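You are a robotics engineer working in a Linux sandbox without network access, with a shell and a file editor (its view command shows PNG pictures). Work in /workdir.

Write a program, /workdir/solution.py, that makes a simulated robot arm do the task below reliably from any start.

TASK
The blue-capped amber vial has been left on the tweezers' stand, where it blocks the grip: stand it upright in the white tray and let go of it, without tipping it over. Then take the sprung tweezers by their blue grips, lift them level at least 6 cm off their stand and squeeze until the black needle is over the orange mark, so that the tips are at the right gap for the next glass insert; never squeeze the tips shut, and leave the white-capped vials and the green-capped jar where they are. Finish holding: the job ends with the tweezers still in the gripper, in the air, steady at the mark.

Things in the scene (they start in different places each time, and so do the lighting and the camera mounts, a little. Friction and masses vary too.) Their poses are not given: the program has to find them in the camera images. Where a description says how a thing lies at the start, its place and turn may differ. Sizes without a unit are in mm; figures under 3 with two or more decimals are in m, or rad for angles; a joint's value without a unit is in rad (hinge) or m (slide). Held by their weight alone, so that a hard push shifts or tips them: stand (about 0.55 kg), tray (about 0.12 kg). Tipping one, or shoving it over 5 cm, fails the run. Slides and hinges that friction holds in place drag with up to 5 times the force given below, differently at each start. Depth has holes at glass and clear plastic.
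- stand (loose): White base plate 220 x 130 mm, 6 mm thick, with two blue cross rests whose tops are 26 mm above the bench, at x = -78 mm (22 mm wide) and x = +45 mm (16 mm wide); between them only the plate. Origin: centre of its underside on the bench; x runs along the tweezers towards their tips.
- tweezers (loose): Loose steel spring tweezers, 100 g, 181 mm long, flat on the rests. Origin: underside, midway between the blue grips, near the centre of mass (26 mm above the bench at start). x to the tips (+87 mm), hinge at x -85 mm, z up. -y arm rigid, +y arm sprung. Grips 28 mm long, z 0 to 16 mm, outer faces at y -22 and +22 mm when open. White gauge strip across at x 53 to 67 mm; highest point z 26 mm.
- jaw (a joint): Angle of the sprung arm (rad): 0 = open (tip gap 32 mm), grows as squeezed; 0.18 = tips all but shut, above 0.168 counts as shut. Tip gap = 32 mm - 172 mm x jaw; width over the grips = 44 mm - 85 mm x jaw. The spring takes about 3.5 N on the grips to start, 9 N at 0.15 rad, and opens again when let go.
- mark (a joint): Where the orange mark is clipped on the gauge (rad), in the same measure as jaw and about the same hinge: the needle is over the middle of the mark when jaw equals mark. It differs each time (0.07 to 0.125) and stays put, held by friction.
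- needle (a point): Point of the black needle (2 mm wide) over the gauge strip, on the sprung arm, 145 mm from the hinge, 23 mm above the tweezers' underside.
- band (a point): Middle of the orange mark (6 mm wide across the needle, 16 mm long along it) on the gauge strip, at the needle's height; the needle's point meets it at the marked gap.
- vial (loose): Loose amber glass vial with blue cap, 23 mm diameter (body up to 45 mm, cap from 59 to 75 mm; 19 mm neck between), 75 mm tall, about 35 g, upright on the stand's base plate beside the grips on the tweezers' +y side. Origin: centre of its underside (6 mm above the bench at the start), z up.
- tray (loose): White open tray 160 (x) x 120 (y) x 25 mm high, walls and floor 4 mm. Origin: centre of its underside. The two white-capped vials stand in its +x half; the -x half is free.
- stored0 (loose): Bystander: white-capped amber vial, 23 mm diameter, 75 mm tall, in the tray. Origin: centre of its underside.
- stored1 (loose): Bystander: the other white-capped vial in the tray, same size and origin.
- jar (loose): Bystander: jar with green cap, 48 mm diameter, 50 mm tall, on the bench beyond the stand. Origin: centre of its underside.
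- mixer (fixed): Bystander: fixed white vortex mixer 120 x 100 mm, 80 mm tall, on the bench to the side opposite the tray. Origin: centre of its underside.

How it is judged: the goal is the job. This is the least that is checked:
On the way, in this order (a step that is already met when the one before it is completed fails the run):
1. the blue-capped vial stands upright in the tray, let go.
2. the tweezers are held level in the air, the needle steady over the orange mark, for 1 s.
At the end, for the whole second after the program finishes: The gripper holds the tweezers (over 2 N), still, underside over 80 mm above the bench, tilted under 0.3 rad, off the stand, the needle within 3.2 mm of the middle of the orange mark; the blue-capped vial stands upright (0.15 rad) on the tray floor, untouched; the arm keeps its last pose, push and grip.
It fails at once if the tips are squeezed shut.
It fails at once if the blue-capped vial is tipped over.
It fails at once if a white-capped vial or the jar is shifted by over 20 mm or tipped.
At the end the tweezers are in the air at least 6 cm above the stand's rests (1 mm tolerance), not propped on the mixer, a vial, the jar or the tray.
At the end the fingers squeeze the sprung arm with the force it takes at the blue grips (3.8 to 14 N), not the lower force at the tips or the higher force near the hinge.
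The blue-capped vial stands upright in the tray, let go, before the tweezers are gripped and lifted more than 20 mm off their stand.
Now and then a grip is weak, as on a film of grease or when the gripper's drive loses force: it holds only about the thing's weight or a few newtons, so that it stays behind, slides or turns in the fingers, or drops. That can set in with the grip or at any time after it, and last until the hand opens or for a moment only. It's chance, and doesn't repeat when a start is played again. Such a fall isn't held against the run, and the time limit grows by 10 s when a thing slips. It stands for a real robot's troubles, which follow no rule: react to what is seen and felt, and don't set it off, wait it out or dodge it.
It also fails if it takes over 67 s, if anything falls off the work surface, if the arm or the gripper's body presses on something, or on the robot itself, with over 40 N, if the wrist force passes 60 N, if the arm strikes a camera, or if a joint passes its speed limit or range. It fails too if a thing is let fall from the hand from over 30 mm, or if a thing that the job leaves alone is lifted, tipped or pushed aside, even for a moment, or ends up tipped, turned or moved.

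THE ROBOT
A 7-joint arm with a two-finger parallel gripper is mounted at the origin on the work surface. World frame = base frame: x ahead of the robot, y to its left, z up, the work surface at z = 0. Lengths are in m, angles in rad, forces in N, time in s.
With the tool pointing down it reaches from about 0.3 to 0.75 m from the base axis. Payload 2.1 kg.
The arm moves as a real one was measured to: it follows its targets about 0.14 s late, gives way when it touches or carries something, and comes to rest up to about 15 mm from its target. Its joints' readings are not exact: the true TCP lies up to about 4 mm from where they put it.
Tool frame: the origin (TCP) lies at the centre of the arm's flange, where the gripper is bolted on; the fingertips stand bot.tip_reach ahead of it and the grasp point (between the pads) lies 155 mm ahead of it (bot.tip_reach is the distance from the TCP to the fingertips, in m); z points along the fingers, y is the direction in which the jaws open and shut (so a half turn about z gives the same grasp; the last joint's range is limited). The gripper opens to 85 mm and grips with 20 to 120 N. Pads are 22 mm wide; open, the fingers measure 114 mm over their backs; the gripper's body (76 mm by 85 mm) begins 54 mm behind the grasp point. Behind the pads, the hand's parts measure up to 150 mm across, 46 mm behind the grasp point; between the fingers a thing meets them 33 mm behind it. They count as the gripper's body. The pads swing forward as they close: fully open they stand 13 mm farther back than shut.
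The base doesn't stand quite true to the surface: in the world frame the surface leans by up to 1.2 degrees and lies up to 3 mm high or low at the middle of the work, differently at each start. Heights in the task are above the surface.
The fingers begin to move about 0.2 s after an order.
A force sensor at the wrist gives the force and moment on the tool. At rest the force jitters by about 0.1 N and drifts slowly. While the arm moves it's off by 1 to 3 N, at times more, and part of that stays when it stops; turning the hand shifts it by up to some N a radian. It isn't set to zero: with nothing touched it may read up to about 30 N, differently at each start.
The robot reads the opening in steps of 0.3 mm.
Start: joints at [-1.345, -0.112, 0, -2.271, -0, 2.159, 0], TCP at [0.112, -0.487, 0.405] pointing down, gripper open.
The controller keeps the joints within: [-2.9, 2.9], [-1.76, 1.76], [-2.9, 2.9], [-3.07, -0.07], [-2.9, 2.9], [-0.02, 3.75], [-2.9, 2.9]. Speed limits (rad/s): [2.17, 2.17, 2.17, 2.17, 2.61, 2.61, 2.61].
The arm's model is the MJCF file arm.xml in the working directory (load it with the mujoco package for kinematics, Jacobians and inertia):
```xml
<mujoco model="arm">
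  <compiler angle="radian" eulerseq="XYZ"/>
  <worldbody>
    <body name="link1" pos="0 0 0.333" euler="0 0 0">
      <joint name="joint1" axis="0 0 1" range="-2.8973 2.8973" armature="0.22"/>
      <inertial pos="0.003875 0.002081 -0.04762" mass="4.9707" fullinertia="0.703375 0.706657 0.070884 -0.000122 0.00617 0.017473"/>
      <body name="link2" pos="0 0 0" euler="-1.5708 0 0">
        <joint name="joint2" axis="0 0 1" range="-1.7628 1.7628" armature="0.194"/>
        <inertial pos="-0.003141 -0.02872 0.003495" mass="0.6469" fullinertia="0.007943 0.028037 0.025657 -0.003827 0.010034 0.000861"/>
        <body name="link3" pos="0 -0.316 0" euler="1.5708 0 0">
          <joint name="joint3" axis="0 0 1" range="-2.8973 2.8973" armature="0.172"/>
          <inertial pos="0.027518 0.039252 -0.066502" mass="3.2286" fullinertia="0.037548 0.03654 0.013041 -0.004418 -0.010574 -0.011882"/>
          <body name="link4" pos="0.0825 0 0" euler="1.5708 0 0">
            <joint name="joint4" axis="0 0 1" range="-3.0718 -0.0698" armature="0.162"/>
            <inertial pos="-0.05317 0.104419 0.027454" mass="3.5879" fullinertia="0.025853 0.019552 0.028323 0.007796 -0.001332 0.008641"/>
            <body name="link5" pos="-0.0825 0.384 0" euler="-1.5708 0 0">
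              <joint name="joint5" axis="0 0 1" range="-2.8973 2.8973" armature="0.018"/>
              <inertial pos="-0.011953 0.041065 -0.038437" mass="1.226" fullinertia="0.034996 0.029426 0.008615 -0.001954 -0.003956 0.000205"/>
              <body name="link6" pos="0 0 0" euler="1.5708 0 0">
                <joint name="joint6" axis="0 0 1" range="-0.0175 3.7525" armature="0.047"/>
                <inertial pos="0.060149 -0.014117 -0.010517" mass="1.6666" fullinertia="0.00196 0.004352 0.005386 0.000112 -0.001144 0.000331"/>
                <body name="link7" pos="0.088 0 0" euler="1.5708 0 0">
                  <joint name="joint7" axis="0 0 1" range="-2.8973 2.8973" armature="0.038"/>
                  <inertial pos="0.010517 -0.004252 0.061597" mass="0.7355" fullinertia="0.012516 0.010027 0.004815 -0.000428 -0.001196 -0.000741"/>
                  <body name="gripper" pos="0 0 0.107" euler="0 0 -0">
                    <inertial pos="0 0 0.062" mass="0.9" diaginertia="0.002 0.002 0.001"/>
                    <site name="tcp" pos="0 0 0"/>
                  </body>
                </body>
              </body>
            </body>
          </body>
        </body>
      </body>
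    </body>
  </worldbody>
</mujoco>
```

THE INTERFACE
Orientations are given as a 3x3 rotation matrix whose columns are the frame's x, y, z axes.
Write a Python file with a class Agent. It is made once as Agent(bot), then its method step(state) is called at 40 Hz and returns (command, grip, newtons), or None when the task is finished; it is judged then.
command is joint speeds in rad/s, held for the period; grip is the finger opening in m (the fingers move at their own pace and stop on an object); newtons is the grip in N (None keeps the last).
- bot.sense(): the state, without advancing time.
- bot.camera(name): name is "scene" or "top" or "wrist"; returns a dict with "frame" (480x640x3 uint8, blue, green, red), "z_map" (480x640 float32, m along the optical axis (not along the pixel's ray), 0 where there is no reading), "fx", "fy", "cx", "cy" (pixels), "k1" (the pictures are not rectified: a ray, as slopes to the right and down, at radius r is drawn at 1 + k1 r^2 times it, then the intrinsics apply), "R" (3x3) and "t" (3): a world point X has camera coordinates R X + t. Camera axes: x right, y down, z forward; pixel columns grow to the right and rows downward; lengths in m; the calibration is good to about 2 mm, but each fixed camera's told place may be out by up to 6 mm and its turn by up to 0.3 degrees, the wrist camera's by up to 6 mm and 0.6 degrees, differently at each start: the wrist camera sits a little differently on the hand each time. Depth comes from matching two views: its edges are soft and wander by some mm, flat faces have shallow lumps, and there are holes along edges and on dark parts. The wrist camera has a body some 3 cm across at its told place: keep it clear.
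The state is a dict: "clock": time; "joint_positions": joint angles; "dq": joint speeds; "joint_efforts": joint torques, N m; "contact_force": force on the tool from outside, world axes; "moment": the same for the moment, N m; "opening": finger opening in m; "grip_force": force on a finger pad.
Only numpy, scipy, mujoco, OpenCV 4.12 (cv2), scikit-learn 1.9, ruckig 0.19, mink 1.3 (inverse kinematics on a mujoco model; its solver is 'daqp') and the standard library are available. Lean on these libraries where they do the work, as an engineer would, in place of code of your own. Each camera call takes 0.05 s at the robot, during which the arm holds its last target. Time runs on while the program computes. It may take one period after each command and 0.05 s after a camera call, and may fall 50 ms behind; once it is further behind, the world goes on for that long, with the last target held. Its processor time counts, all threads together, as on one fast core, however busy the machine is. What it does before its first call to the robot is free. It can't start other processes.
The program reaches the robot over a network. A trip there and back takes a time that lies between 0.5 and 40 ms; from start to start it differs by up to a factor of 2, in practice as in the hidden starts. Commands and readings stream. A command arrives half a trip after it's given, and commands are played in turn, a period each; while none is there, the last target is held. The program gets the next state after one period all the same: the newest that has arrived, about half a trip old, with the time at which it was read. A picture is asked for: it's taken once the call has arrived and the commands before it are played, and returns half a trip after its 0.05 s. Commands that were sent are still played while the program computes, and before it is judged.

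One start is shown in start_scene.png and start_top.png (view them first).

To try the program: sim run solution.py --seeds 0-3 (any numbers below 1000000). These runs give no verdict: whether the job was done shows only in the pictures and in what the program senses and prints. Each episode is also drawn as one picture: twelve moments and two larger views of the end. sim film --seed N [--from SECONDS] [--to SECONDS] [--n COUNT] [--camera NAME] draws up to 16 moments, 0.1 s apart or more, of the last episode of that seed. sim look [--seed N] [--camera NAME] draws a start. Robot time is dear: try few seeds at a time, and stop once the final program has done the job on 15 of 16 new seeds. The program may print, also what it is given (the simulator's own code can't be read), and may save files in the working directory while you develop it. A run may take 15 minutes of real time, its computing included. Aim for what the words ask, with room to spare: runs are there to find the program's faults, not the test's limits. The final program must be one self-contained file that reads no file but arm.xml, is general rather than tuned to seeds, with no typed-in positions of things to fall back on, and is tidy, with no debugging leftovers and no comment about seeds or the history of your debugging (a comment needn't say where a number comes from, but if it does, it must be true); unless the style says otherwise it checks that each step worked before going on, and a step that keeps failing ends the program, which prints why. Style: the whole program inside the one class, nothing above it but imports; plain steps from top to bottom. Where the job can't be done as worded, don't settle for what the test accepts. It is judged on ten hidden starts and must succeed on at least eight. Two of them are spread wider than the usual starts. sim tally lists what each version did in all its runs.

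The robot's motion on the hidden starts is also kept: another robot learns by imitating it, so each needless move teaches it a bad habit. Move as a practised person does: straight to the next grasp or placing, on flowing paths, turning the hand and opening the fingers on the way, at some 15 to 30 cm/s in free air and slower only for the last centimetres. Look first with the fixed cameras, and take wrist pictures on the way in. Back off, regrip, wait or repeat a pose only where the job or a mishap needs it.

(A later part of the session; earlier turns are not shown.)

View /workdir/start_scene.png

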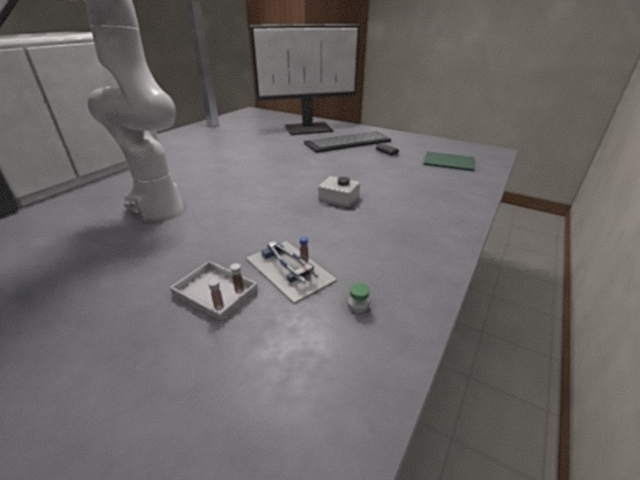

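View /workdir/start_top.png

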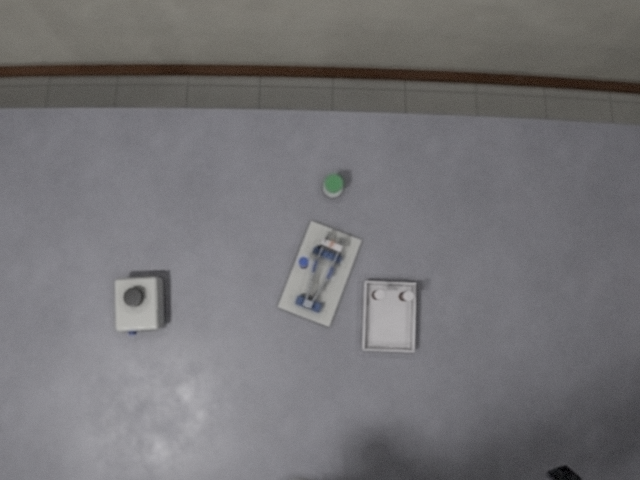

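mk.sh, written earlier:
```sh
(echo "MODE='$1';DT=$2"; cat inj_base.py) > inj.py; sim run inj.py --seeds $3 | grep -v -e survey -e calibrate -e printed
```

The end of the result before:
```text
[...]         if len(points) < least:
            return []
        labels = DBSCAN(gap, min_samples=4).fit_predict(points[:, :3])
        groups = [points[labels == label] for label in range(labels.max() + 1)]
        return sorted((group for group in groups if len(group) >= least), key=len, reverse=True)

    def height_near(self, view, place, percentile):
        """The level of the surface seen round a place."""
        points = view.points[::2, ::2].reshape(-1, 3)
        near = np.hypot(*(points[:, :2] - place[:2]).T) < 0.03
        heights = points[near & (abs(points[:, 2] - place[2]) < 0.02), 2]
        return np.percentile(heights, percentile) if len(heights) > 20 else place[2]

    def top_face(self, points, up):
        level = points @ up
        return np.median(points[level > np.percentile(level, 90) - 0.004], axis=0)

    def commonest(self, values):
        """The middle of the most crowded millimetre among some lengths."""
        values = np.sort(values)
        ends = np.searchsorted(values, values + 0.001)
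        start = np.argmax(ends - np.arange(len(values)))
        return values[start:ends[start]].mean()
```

```bash
cd /workdir && sim film --seed 38 --n 16 --camera top; sim tally --help 2>&1 | head -20; ls -lt pics | head -30; cat inj.py | head -70; cat mk.sh; ls -l solution.py inj.py inj_base.py
```

```text
picture: /workdir/pics/part_0_38.png
usage: sim tally [-h] [program]

positional arguments:
  program

options:
  -h, --help  show this help message and exit
total 103484
-rw-r--r-- 1 agent agent 1117830 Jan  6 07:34 part_0_38.png
-rw-r--r-- 1 agent agent 1566793 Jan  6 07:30 film_64_1015.png
-rw-r--r-- 1 agent agent 1551011 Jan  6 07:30 film_64_1014.png
-rw-r--r-- 1 agent agent 1561681 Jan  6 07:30 film_64_1013.png
-rw-r--r-- 1 agent agent 1584353 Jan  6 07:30 film_64_1012.png
-rw-r--r-- 1 agent agent 1589907 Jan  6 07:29 film_64_1011.png
-rw-r--r-- 1 agent agent 1589446 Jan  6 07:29 film_64_1010.png
-rw-r--r-- 1 agent agent 1627018 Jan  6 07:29 film_64_1009.png
-rw-r--r-- 1 agent agent 1586021 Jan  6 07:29 film_64_1008.png
-rw-r--r-- 1 agent agent 1622607 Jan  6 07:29 film_64_1007.png
-rw-r--r-- 1 agent agent 1365830 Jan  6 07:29 film_64_1006.png
-rw-r--r-- 1 agent agent 1566979 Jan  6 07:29 film_64_1005.png
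-rw-r--r-- 1 agent agent 1560791 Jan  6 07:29 film_64_1004.png
-rw-r--r-- 1 agent agent 1592453 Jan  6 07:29 film_64_1003.png
-rw-r--r-- 1 agent agent 1604186 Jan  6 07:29 film_64_1002.png
-rw-r--r-- 1 agent agent 1571421 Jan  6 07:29 film_64_1001.png
-rw-r--r-- 1 agent agent 1602075 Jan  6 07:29 film_64_1000.png
-rw-r--r-- 1 agent agent 1648756 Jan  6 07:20 film_48_41.png
-rw-r--r-- 1 agent agent 1667189 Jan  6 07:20 film_48_40.png
-rw-r--r-- 1 agent agent 1586721 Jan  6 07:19 film_46_38.png
-rw-r--r-- 1 agent agent 1514554 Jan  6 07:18 film_45_39.png
-rw-r--r-- 1 agent agent 1600092 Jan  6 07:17 film_44_38.png
-rw-r--r-- 1 agent agent 1493775 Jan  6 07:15 film_43_38.png
-rw-r--r-- 1 agent agent 1422966 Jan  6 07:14 film_42_38.png
-rw-r--r-- 1 agent agent 1687032 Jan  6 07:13 film_41_36.png
-rw-r--r-- 1 agent agent 1660707 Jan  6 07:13 film_41_35.png
-rw-r--r-- 1 agent agent 1657356 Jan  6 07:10 film_39_37.png
-rw-r--r-- 1 agent agent 1667375 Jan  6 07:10 film_39_36.png
-rw-r--r-- 1 agent agent 1637719 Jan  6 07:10 film_39_35.png
MODE='drop_vial';DT=1.3
ns={};exec(open('dev.py').read(),ns);import numpy as np
class Agent(ns['Agent']):
    n=0;t0=None
    def step(s,st):
        st=dict(st);t=st['clock'];F=st['grip_force']
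        vial=s.opening<.013 and F>15; tw=.03<s.opening<.04 and F>4 and st['opening']>.03
        if MODE=='weak':      # false weak readings: once on the vial, once on the tweezers
            if s.n==0 and vial: s.n=1;s.t0=t+.3
            if s.n==2 and tw: s.n=3;s.t0=t+1.5
            if s.n in(1,3) and t>s.t0:
                st['grip_force']=min(F,2.)
                if F==0:s.n+=1
        r=super().step(st)
        if MODE=='drop_tw' and r:
            if s.n==0 and tw:s.n=1;s.t0=t+DT
            if s.n==1 and s.t0<t<s.t0+.3:r=(r[0],.047,r[2])
        if MODE=='drop_vial' and r:
            if s.n==0 and vial:s.n=1;s.t0=t+DT
            if s.n==1 and s.t0<t<s.t0+.3:r=(r[0],.026,r[2])
        return r
(echo "MODE='$1';DT=$2"; cat inj_base.py) > inj.py; sim run inj.py --seeds $3 | grep -v -e survey -e calibrate -e printed
-rw-r--r-- 1 agent agent   910 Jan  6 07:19 inj.py
-rw-r--r-- 1 agent agent   886 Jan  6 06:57 inj_base.py
-rw-r--r-- 1 agent agent 38309 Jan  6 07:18 solution.py
```

View /workdir/pics/part_0_38.png

View /workdir/pics/film_46_38.png

View /workdir/pics/film_42_38.png

View /workdir/pics/film_43_38.png

View /workdir/pics/film_44_38.png

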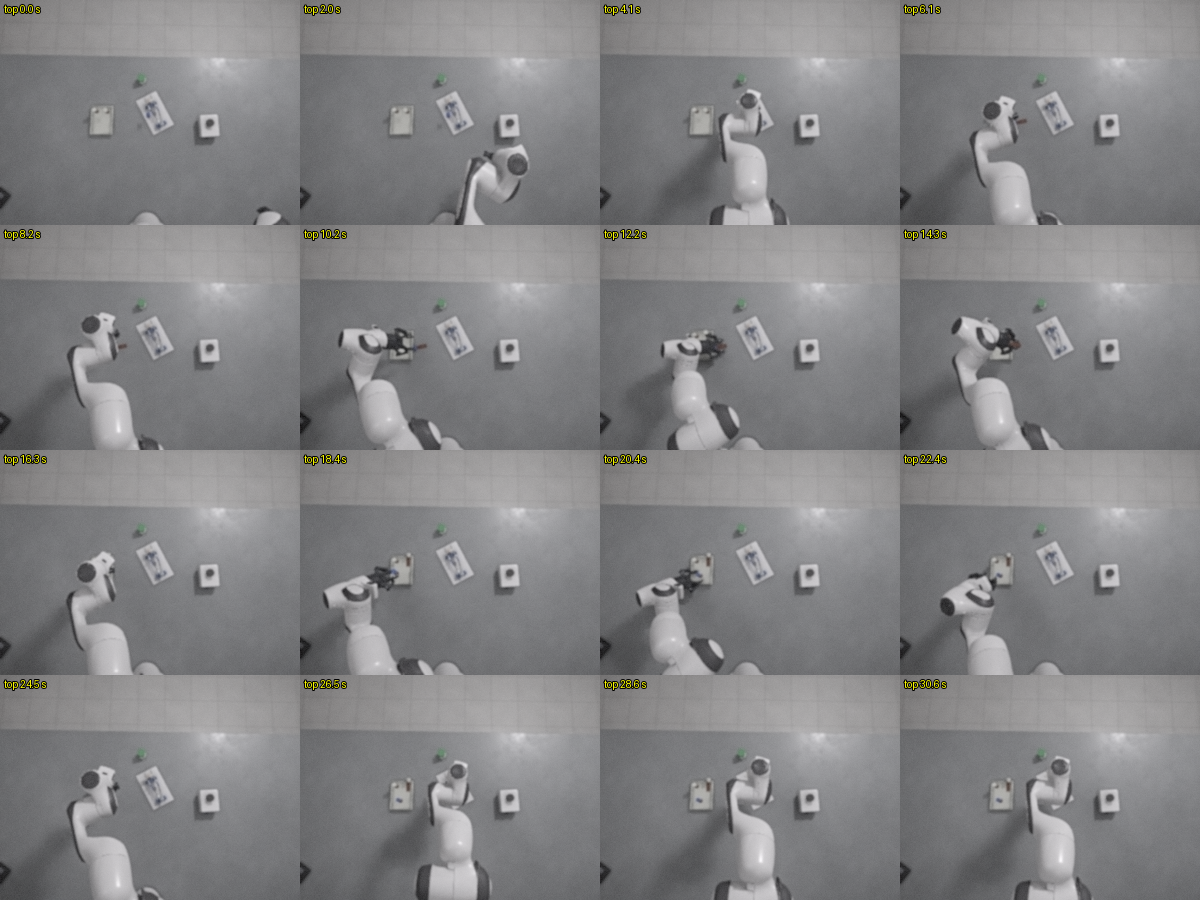

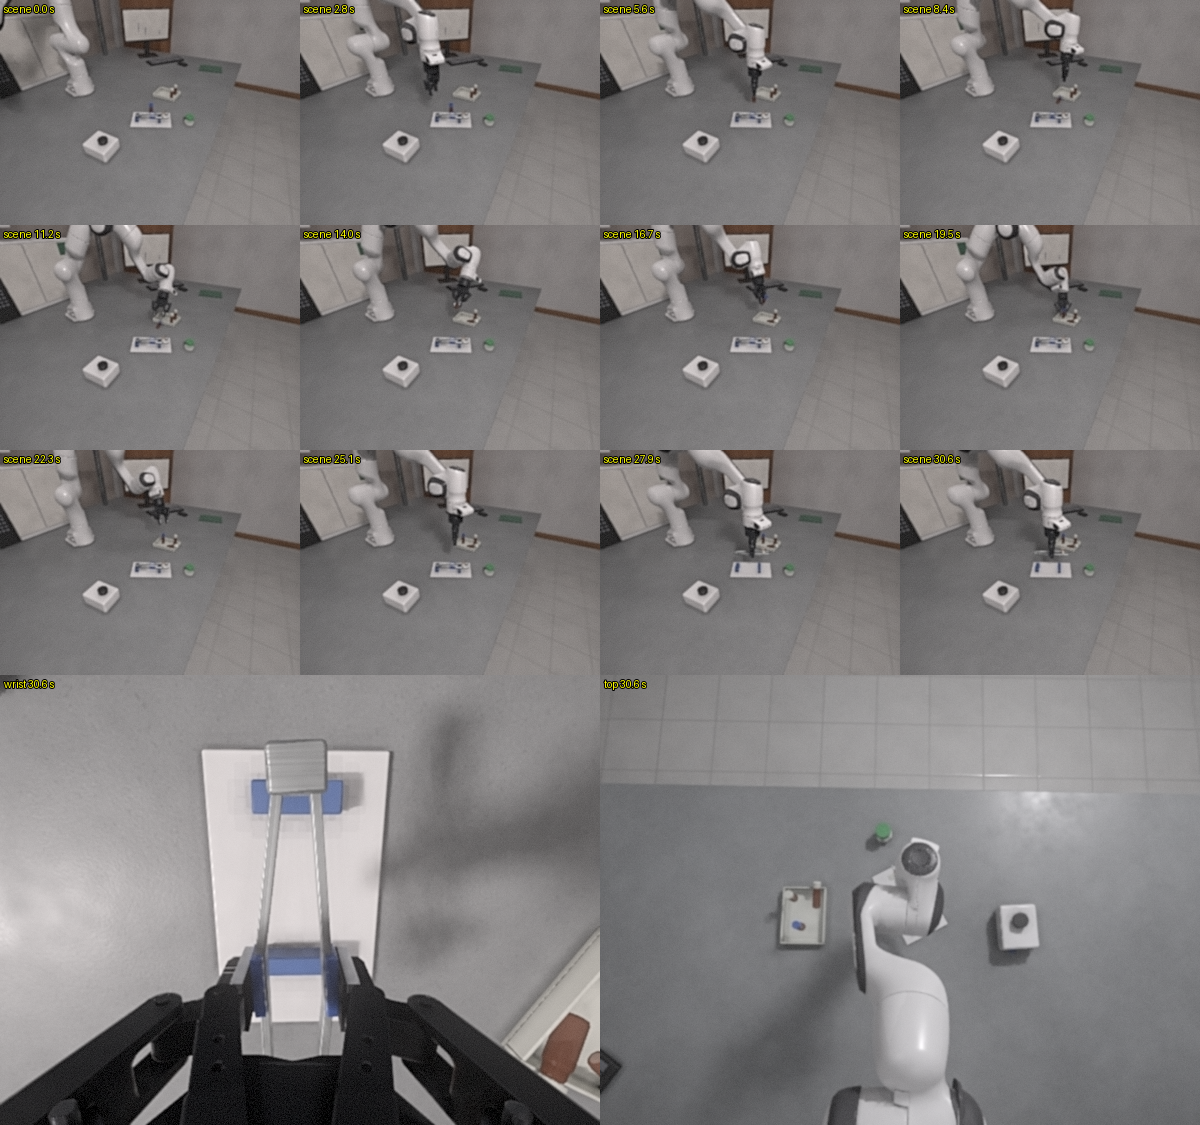

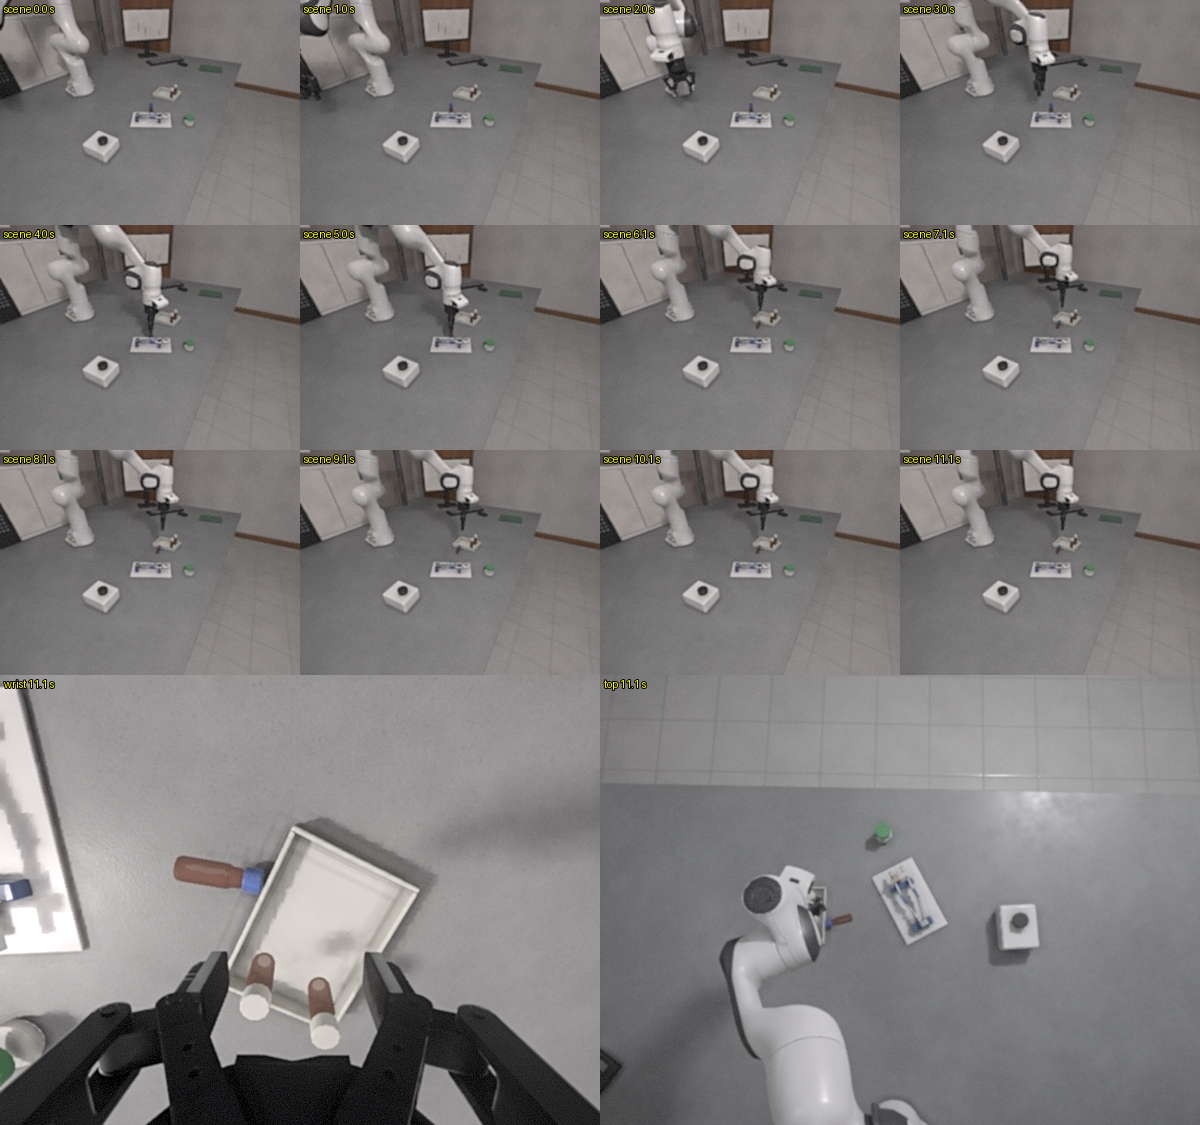

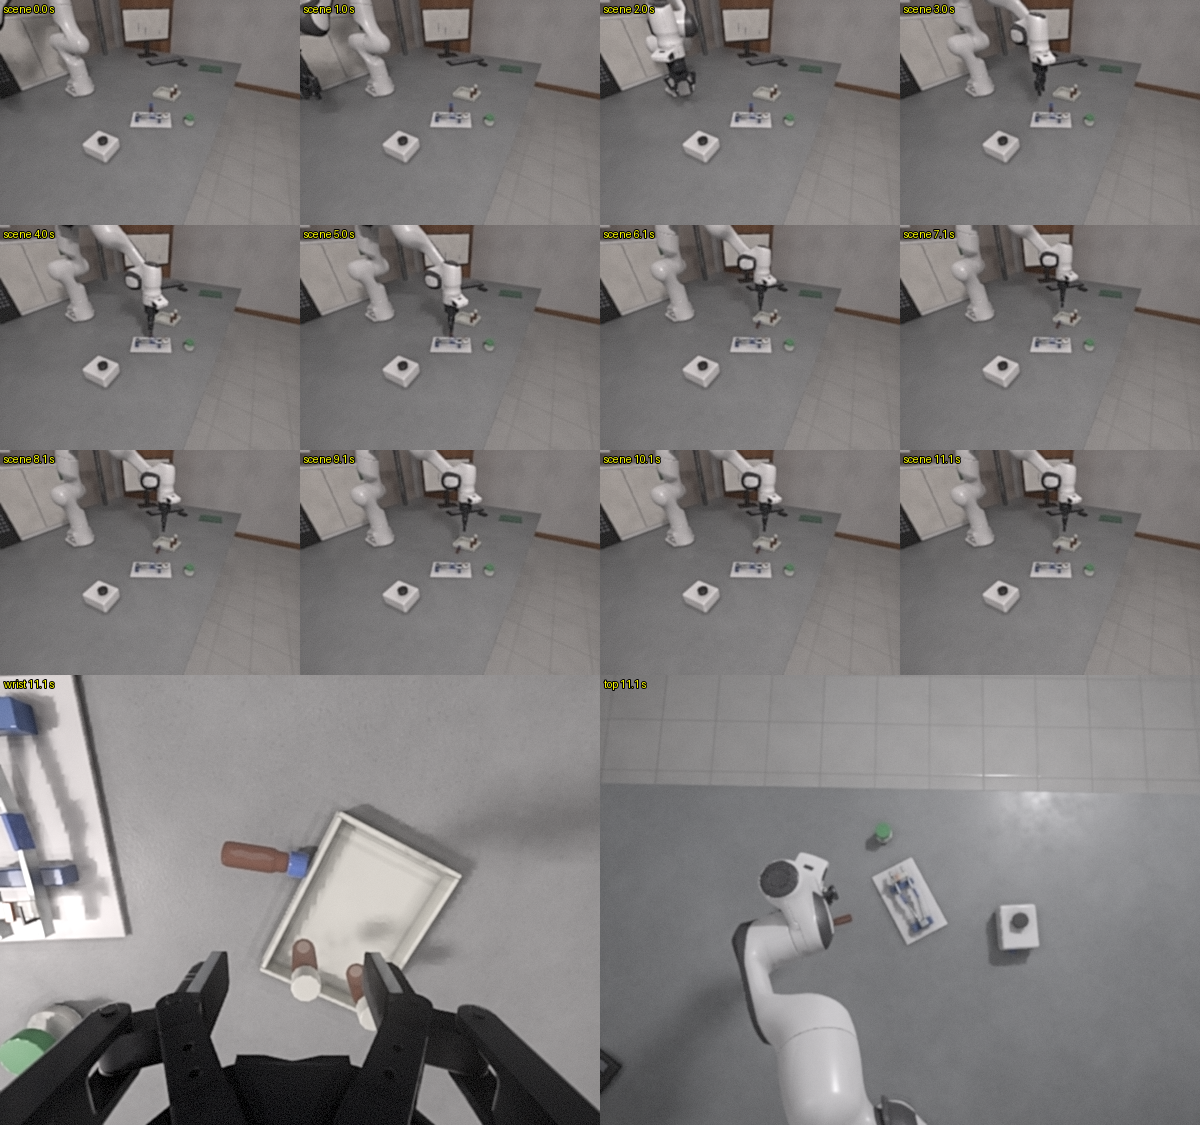

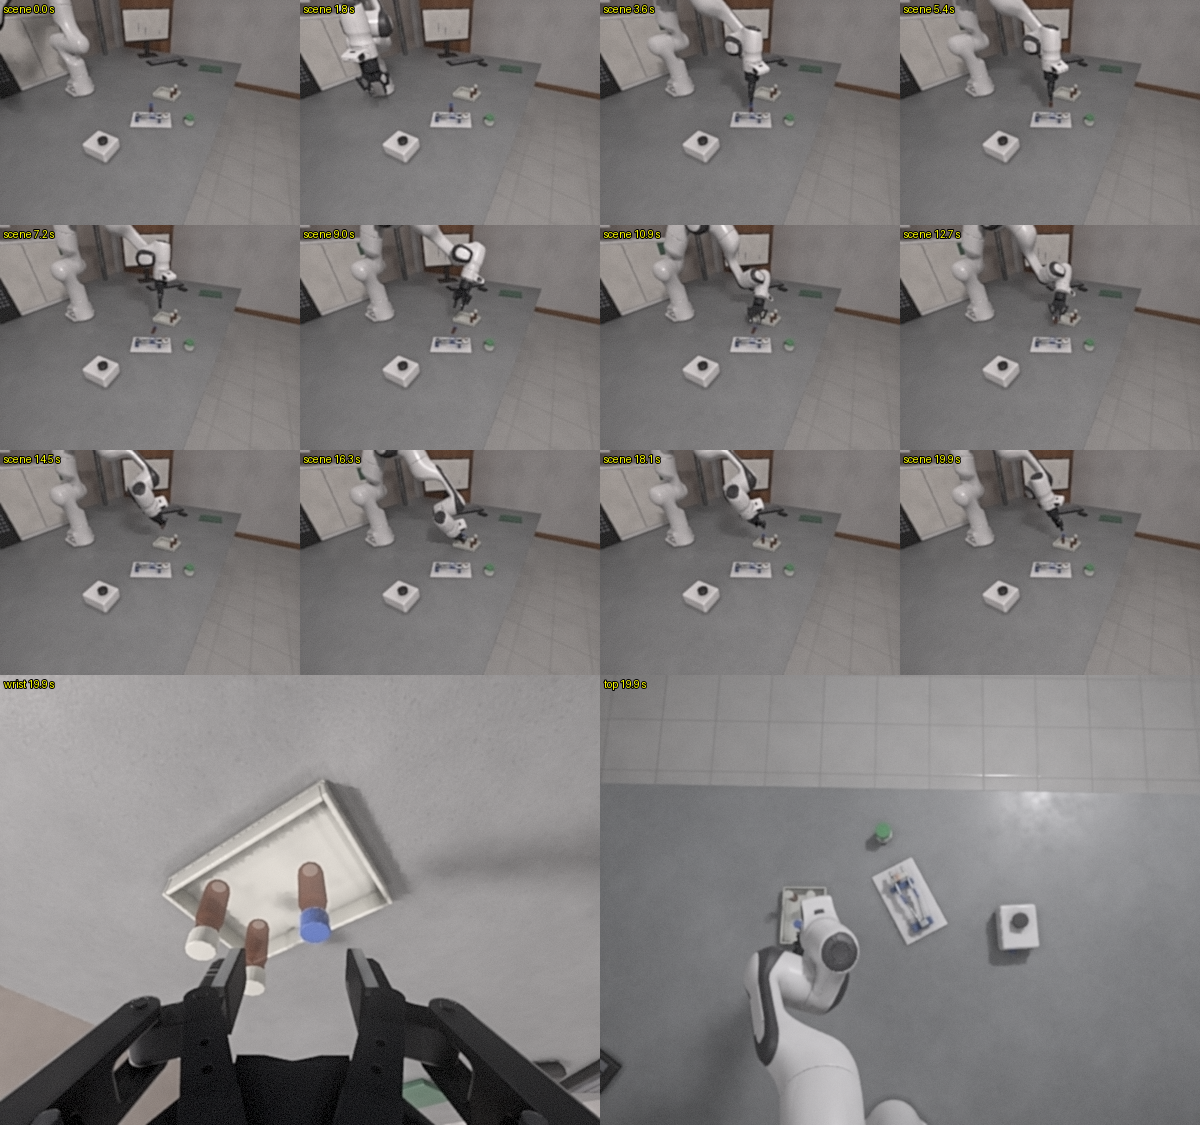

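```bash
cd /workdir && sim film --seed 38 --from 10 --to 14.5 --n 16 --camera wrist && cp $(ls -t pics/part_* | head -1) /tmp/w38.png; sim film --seed 38 --from 10 --to 14.5 --n 16 --camera scene && cp $(ls -t pics/part_* | head -1) /tmp/s38.png
python - <<'E'
import cv2,numpy as np
a=[cv2.imread(f'/workdir/pics/film_48_{s}.png')[675:] for s in (40,41)]
cv2.imwrite('/tmp/ends.png',np.vstack(a))
E
cat final.txt | head -80
```

```text
picture: /workdir/pics/part_1_38.png
picture: /workdir/pics/part_2_38.png
seed 1000: ran (15.19 s, 0.22 s of it while the program computed)
  peaks (forces smoothed over 0.04 s; joint_speed as a share of its limit): {'wrist_N': 3.83, 'joint_speed': 0.29}
  printed:
    Done: the vial is in the tray and the tweezers are held at the mark.
seed 1001: ran (15.17 s, 0.3 s of it while the program computed)
  peaks (forces smoothed over 0.04 s; joint_speed as a share of its limit): {'wrist_N': 4.21, 'joint_speed': 0.32}
  printed:
    Done: the vial is in the tray and the tweezers are held at the mark.
seed 1002: ran (15.19 s, 0.22 s of it while the program computed)
  peaks (forces smoothed over 0.04 s; joint_speed as a share of its limit): {'wrist_N': 3.82, 'joint_speed': 0.3}
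  printed:
    Done: the vial is in the tray and the tweezers are held at the mark.
seed 1003: ran (14.47 s, 0.19 s of it while the program computed)
  peaks (forces smoothed over 0.04 s; joint_speed as a share of its limit): {'wrist_N': 4.11, 'joint_speed': 0.3}
  printed:
    Done: the vial is in the tray and the tweezers are held at the mark.
seed 1004: ran (14.82 s, 0.17 s of it while the program computed)
  peaks (forces smoothed over 0.04 s; joint_speed as a share of its limit): {'wrist_N': 4.3, 'joint_speed': 0.31}
  printed:
    Done: the vial is in the tray and the tweezers are held at the mark.
seed 1005: ran (17.87 s, 0.18 s of it while the program computed)
  peaks (forces smoothed over 0.04 s; joint_speed as a share of its limit): {'wrist_N': 4.76, 'joint_speed': 0.37}
  printed:
    The grip on the vial is weak: gripping again.
    Done: the vial is in the tray and the tweezers are held at the mark.
seed 1006: ran (14.18 s, 0.18 s of it while the program computed)
  peaks (forces smoothed over 0.04 s; joint_speed as a share of its limit): {'wrist_N': 4.42, 'joint_speed': 0.3}
  printed:
    Done: the vial is in the tray and the tweezers are held at the mark.
seed 1007: ran (17.14 s, 0.19 s of it while the program computed)
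  peaks (forces smoothed over 0.04 s; joint_speed as a share of its limit): {'wrist_N': 4.74, 'joint_speed': 0.33}
  printed:
    The grip on the vial is weak: gripping again.
    Done: the vial is in the tray and the tweezers are held at the mark.
seed 1008: ran (14.62 s, 0.16 s of it while the program computed)
  peaks (forces smoothed over 0.04 s; joint_speed as a share of its limit): {'wrist_N': 3.8, 'joint_speed': 0.31}
  printed:
    Done: the vial is in the tray and the tweezers are held at the mark.
seed 1009: ran (14.96 s, 0.21 s of it while the program computed)
  peaks (forces smoothed over 0.04 s; joint_speed as a share of its limit): {'wrist_N': 2.91, 'joint_speed': 0.3}
  printed:
    Done: the vial is in the tray and the tweezers are held at the mark.
seed 1010: ran (18.19 s, 0.22 s of it while the program computed)
  peaks (forces smoothed over 0.04 s; joint_speed as a share of its limit): {'wrist_N': 3.42, 'joint_speed': 0.33}
  printed:
    The grip on the vial is weak: gripping again.
    Done: the vial is in the tray and the tweezers are held at the mark.
seed 1011: ran (15.44 s, 0.17 s of it while the program computed)
  peaks (forces smoothed over 0.04 s; joint_speed as a share of its limit): {'wrist_N': 3.92, 'joint_speed': 0.34}
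  printed:
    Done: the vial is in the tray and the tweezers are held at the mark.
seed 1012: ran (16.03 s, 0.2 s of it while the program computed)
  peaks (forces smoothed over 0.04 s; joint_speed as a share of its limit): {'wrist_N': 4.69, 'joint_speed': 0.32}
  printed:
    Done: the vial is in the tray and the tweezers are held at the mark.
seed 1013: ran (15.02 s, 0.14 s of it while the program computed)
  peaks (forces smoothed over 0.04 s; joint_speed as a share of its limit): {'wrist_N': 4.01, 'joint_speed': 0.32}
  printed:
    Done: the vial is in the tray and the tweezers are held at the mark.
seed 1014: ran (15.06 s, 0.16 s of it while the program computed)
  peaks (forces smoothed over 0.04 s; joint_speed as a share of its limit): {'wrist_N': 4.13, 'joint_speed': 0.32}
  printed:
    Done: the vial is in the tray and the tweezers are held at the mark.
seed 1015: ran (17.81 s, 0.18 s of it while the program computed)
  peaks (forces smoothed over 0.04 s; joint_speed as a share of its limit): {'wrist_N': 4.69, 'joint_speed': 0.32}
  printed:
    The grip on the vial is weak: gripping again.
    Done: the vial is in the tray and the tweezers are held at the mark.
seed 1000 drawn, picture: /workdir/pics/film_64_1000.png
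seed 1001 drawn, picture: /workdir/pics/film_64_1001.png
seed 1002 drawn, picture: /workdir/pics/film_64_1002.png
seed 1003 drawn, picture: /workdir/pics/film_64_1003.png
seed 1004 drawn, picture: /workdir/pics/film_64_1004.png
seed 1005 drawn, picture: /workdir/pics/film_64_1005.png
seed 1006 drawn, picture: /workdir/pics/film_64_1006.png
seed 1007 drawn, picture: /workdir/pics/film_64_1007.png
seed 1008 drawn, picture: /workdir/pics/film_64_1008.png
seed 1009 drawn, picture: /workdir/pics/film_64_1009.png
seed 1010 drawn, picture: /workdir/pics/film_64_1010.png
seed 1011 drawn, picture: /workdir/pics/film_64_1011.png
```

View /tmp/w38.png

View /tmp/ends.png

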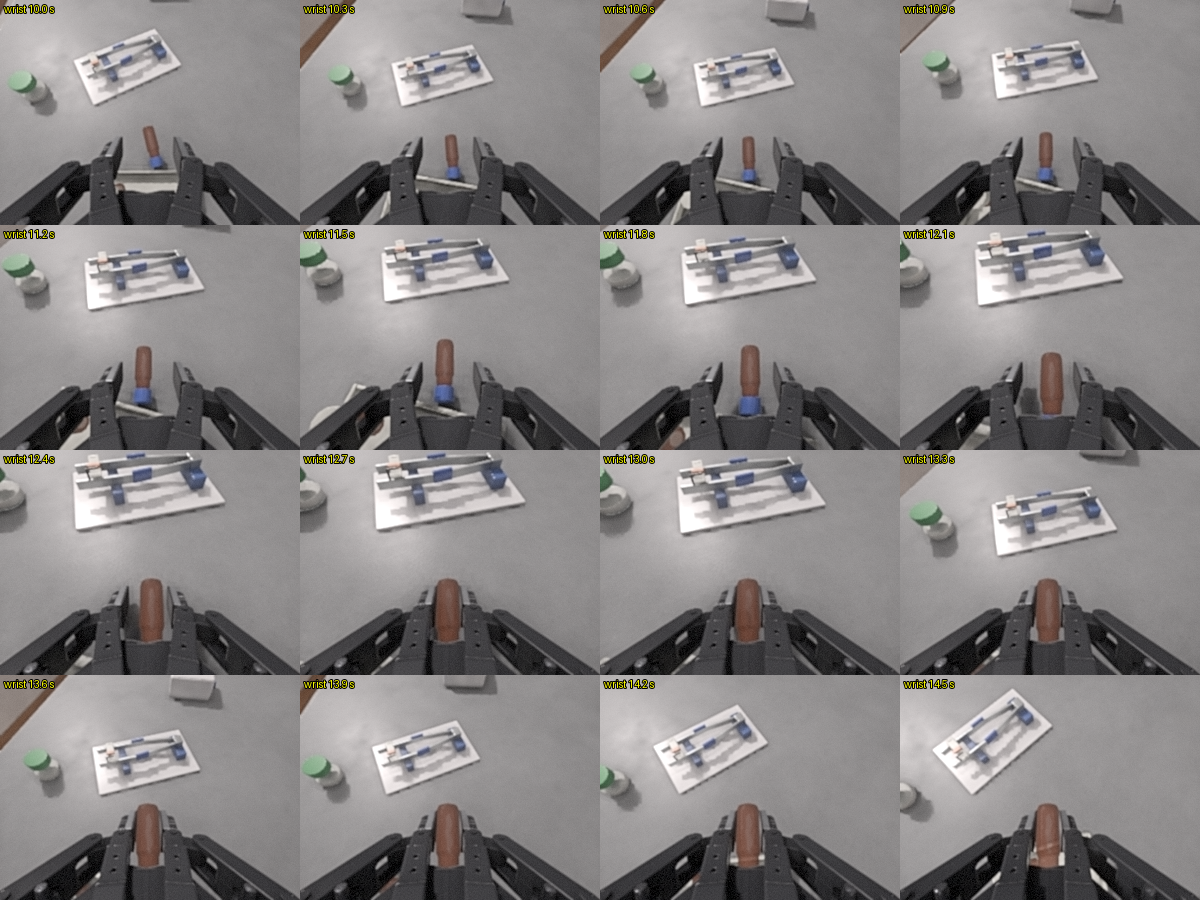

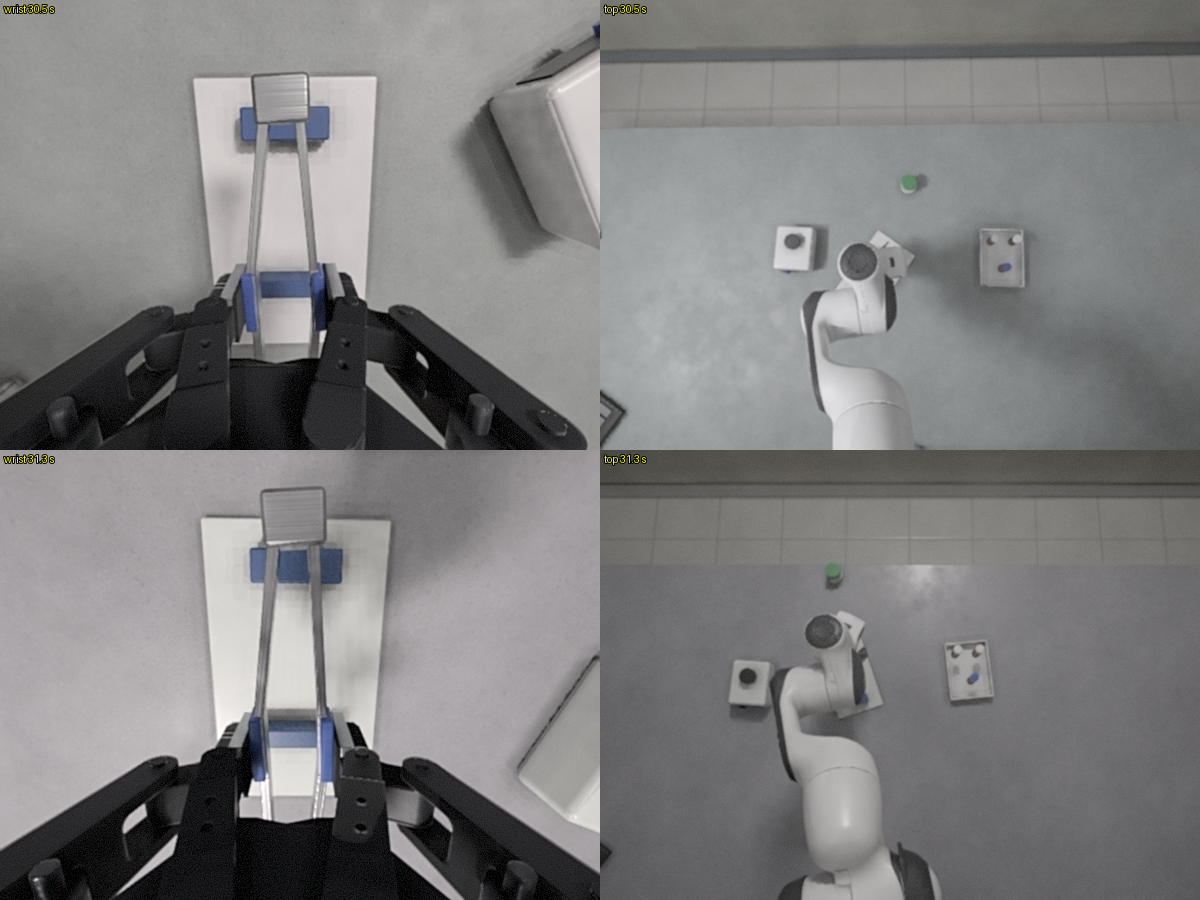

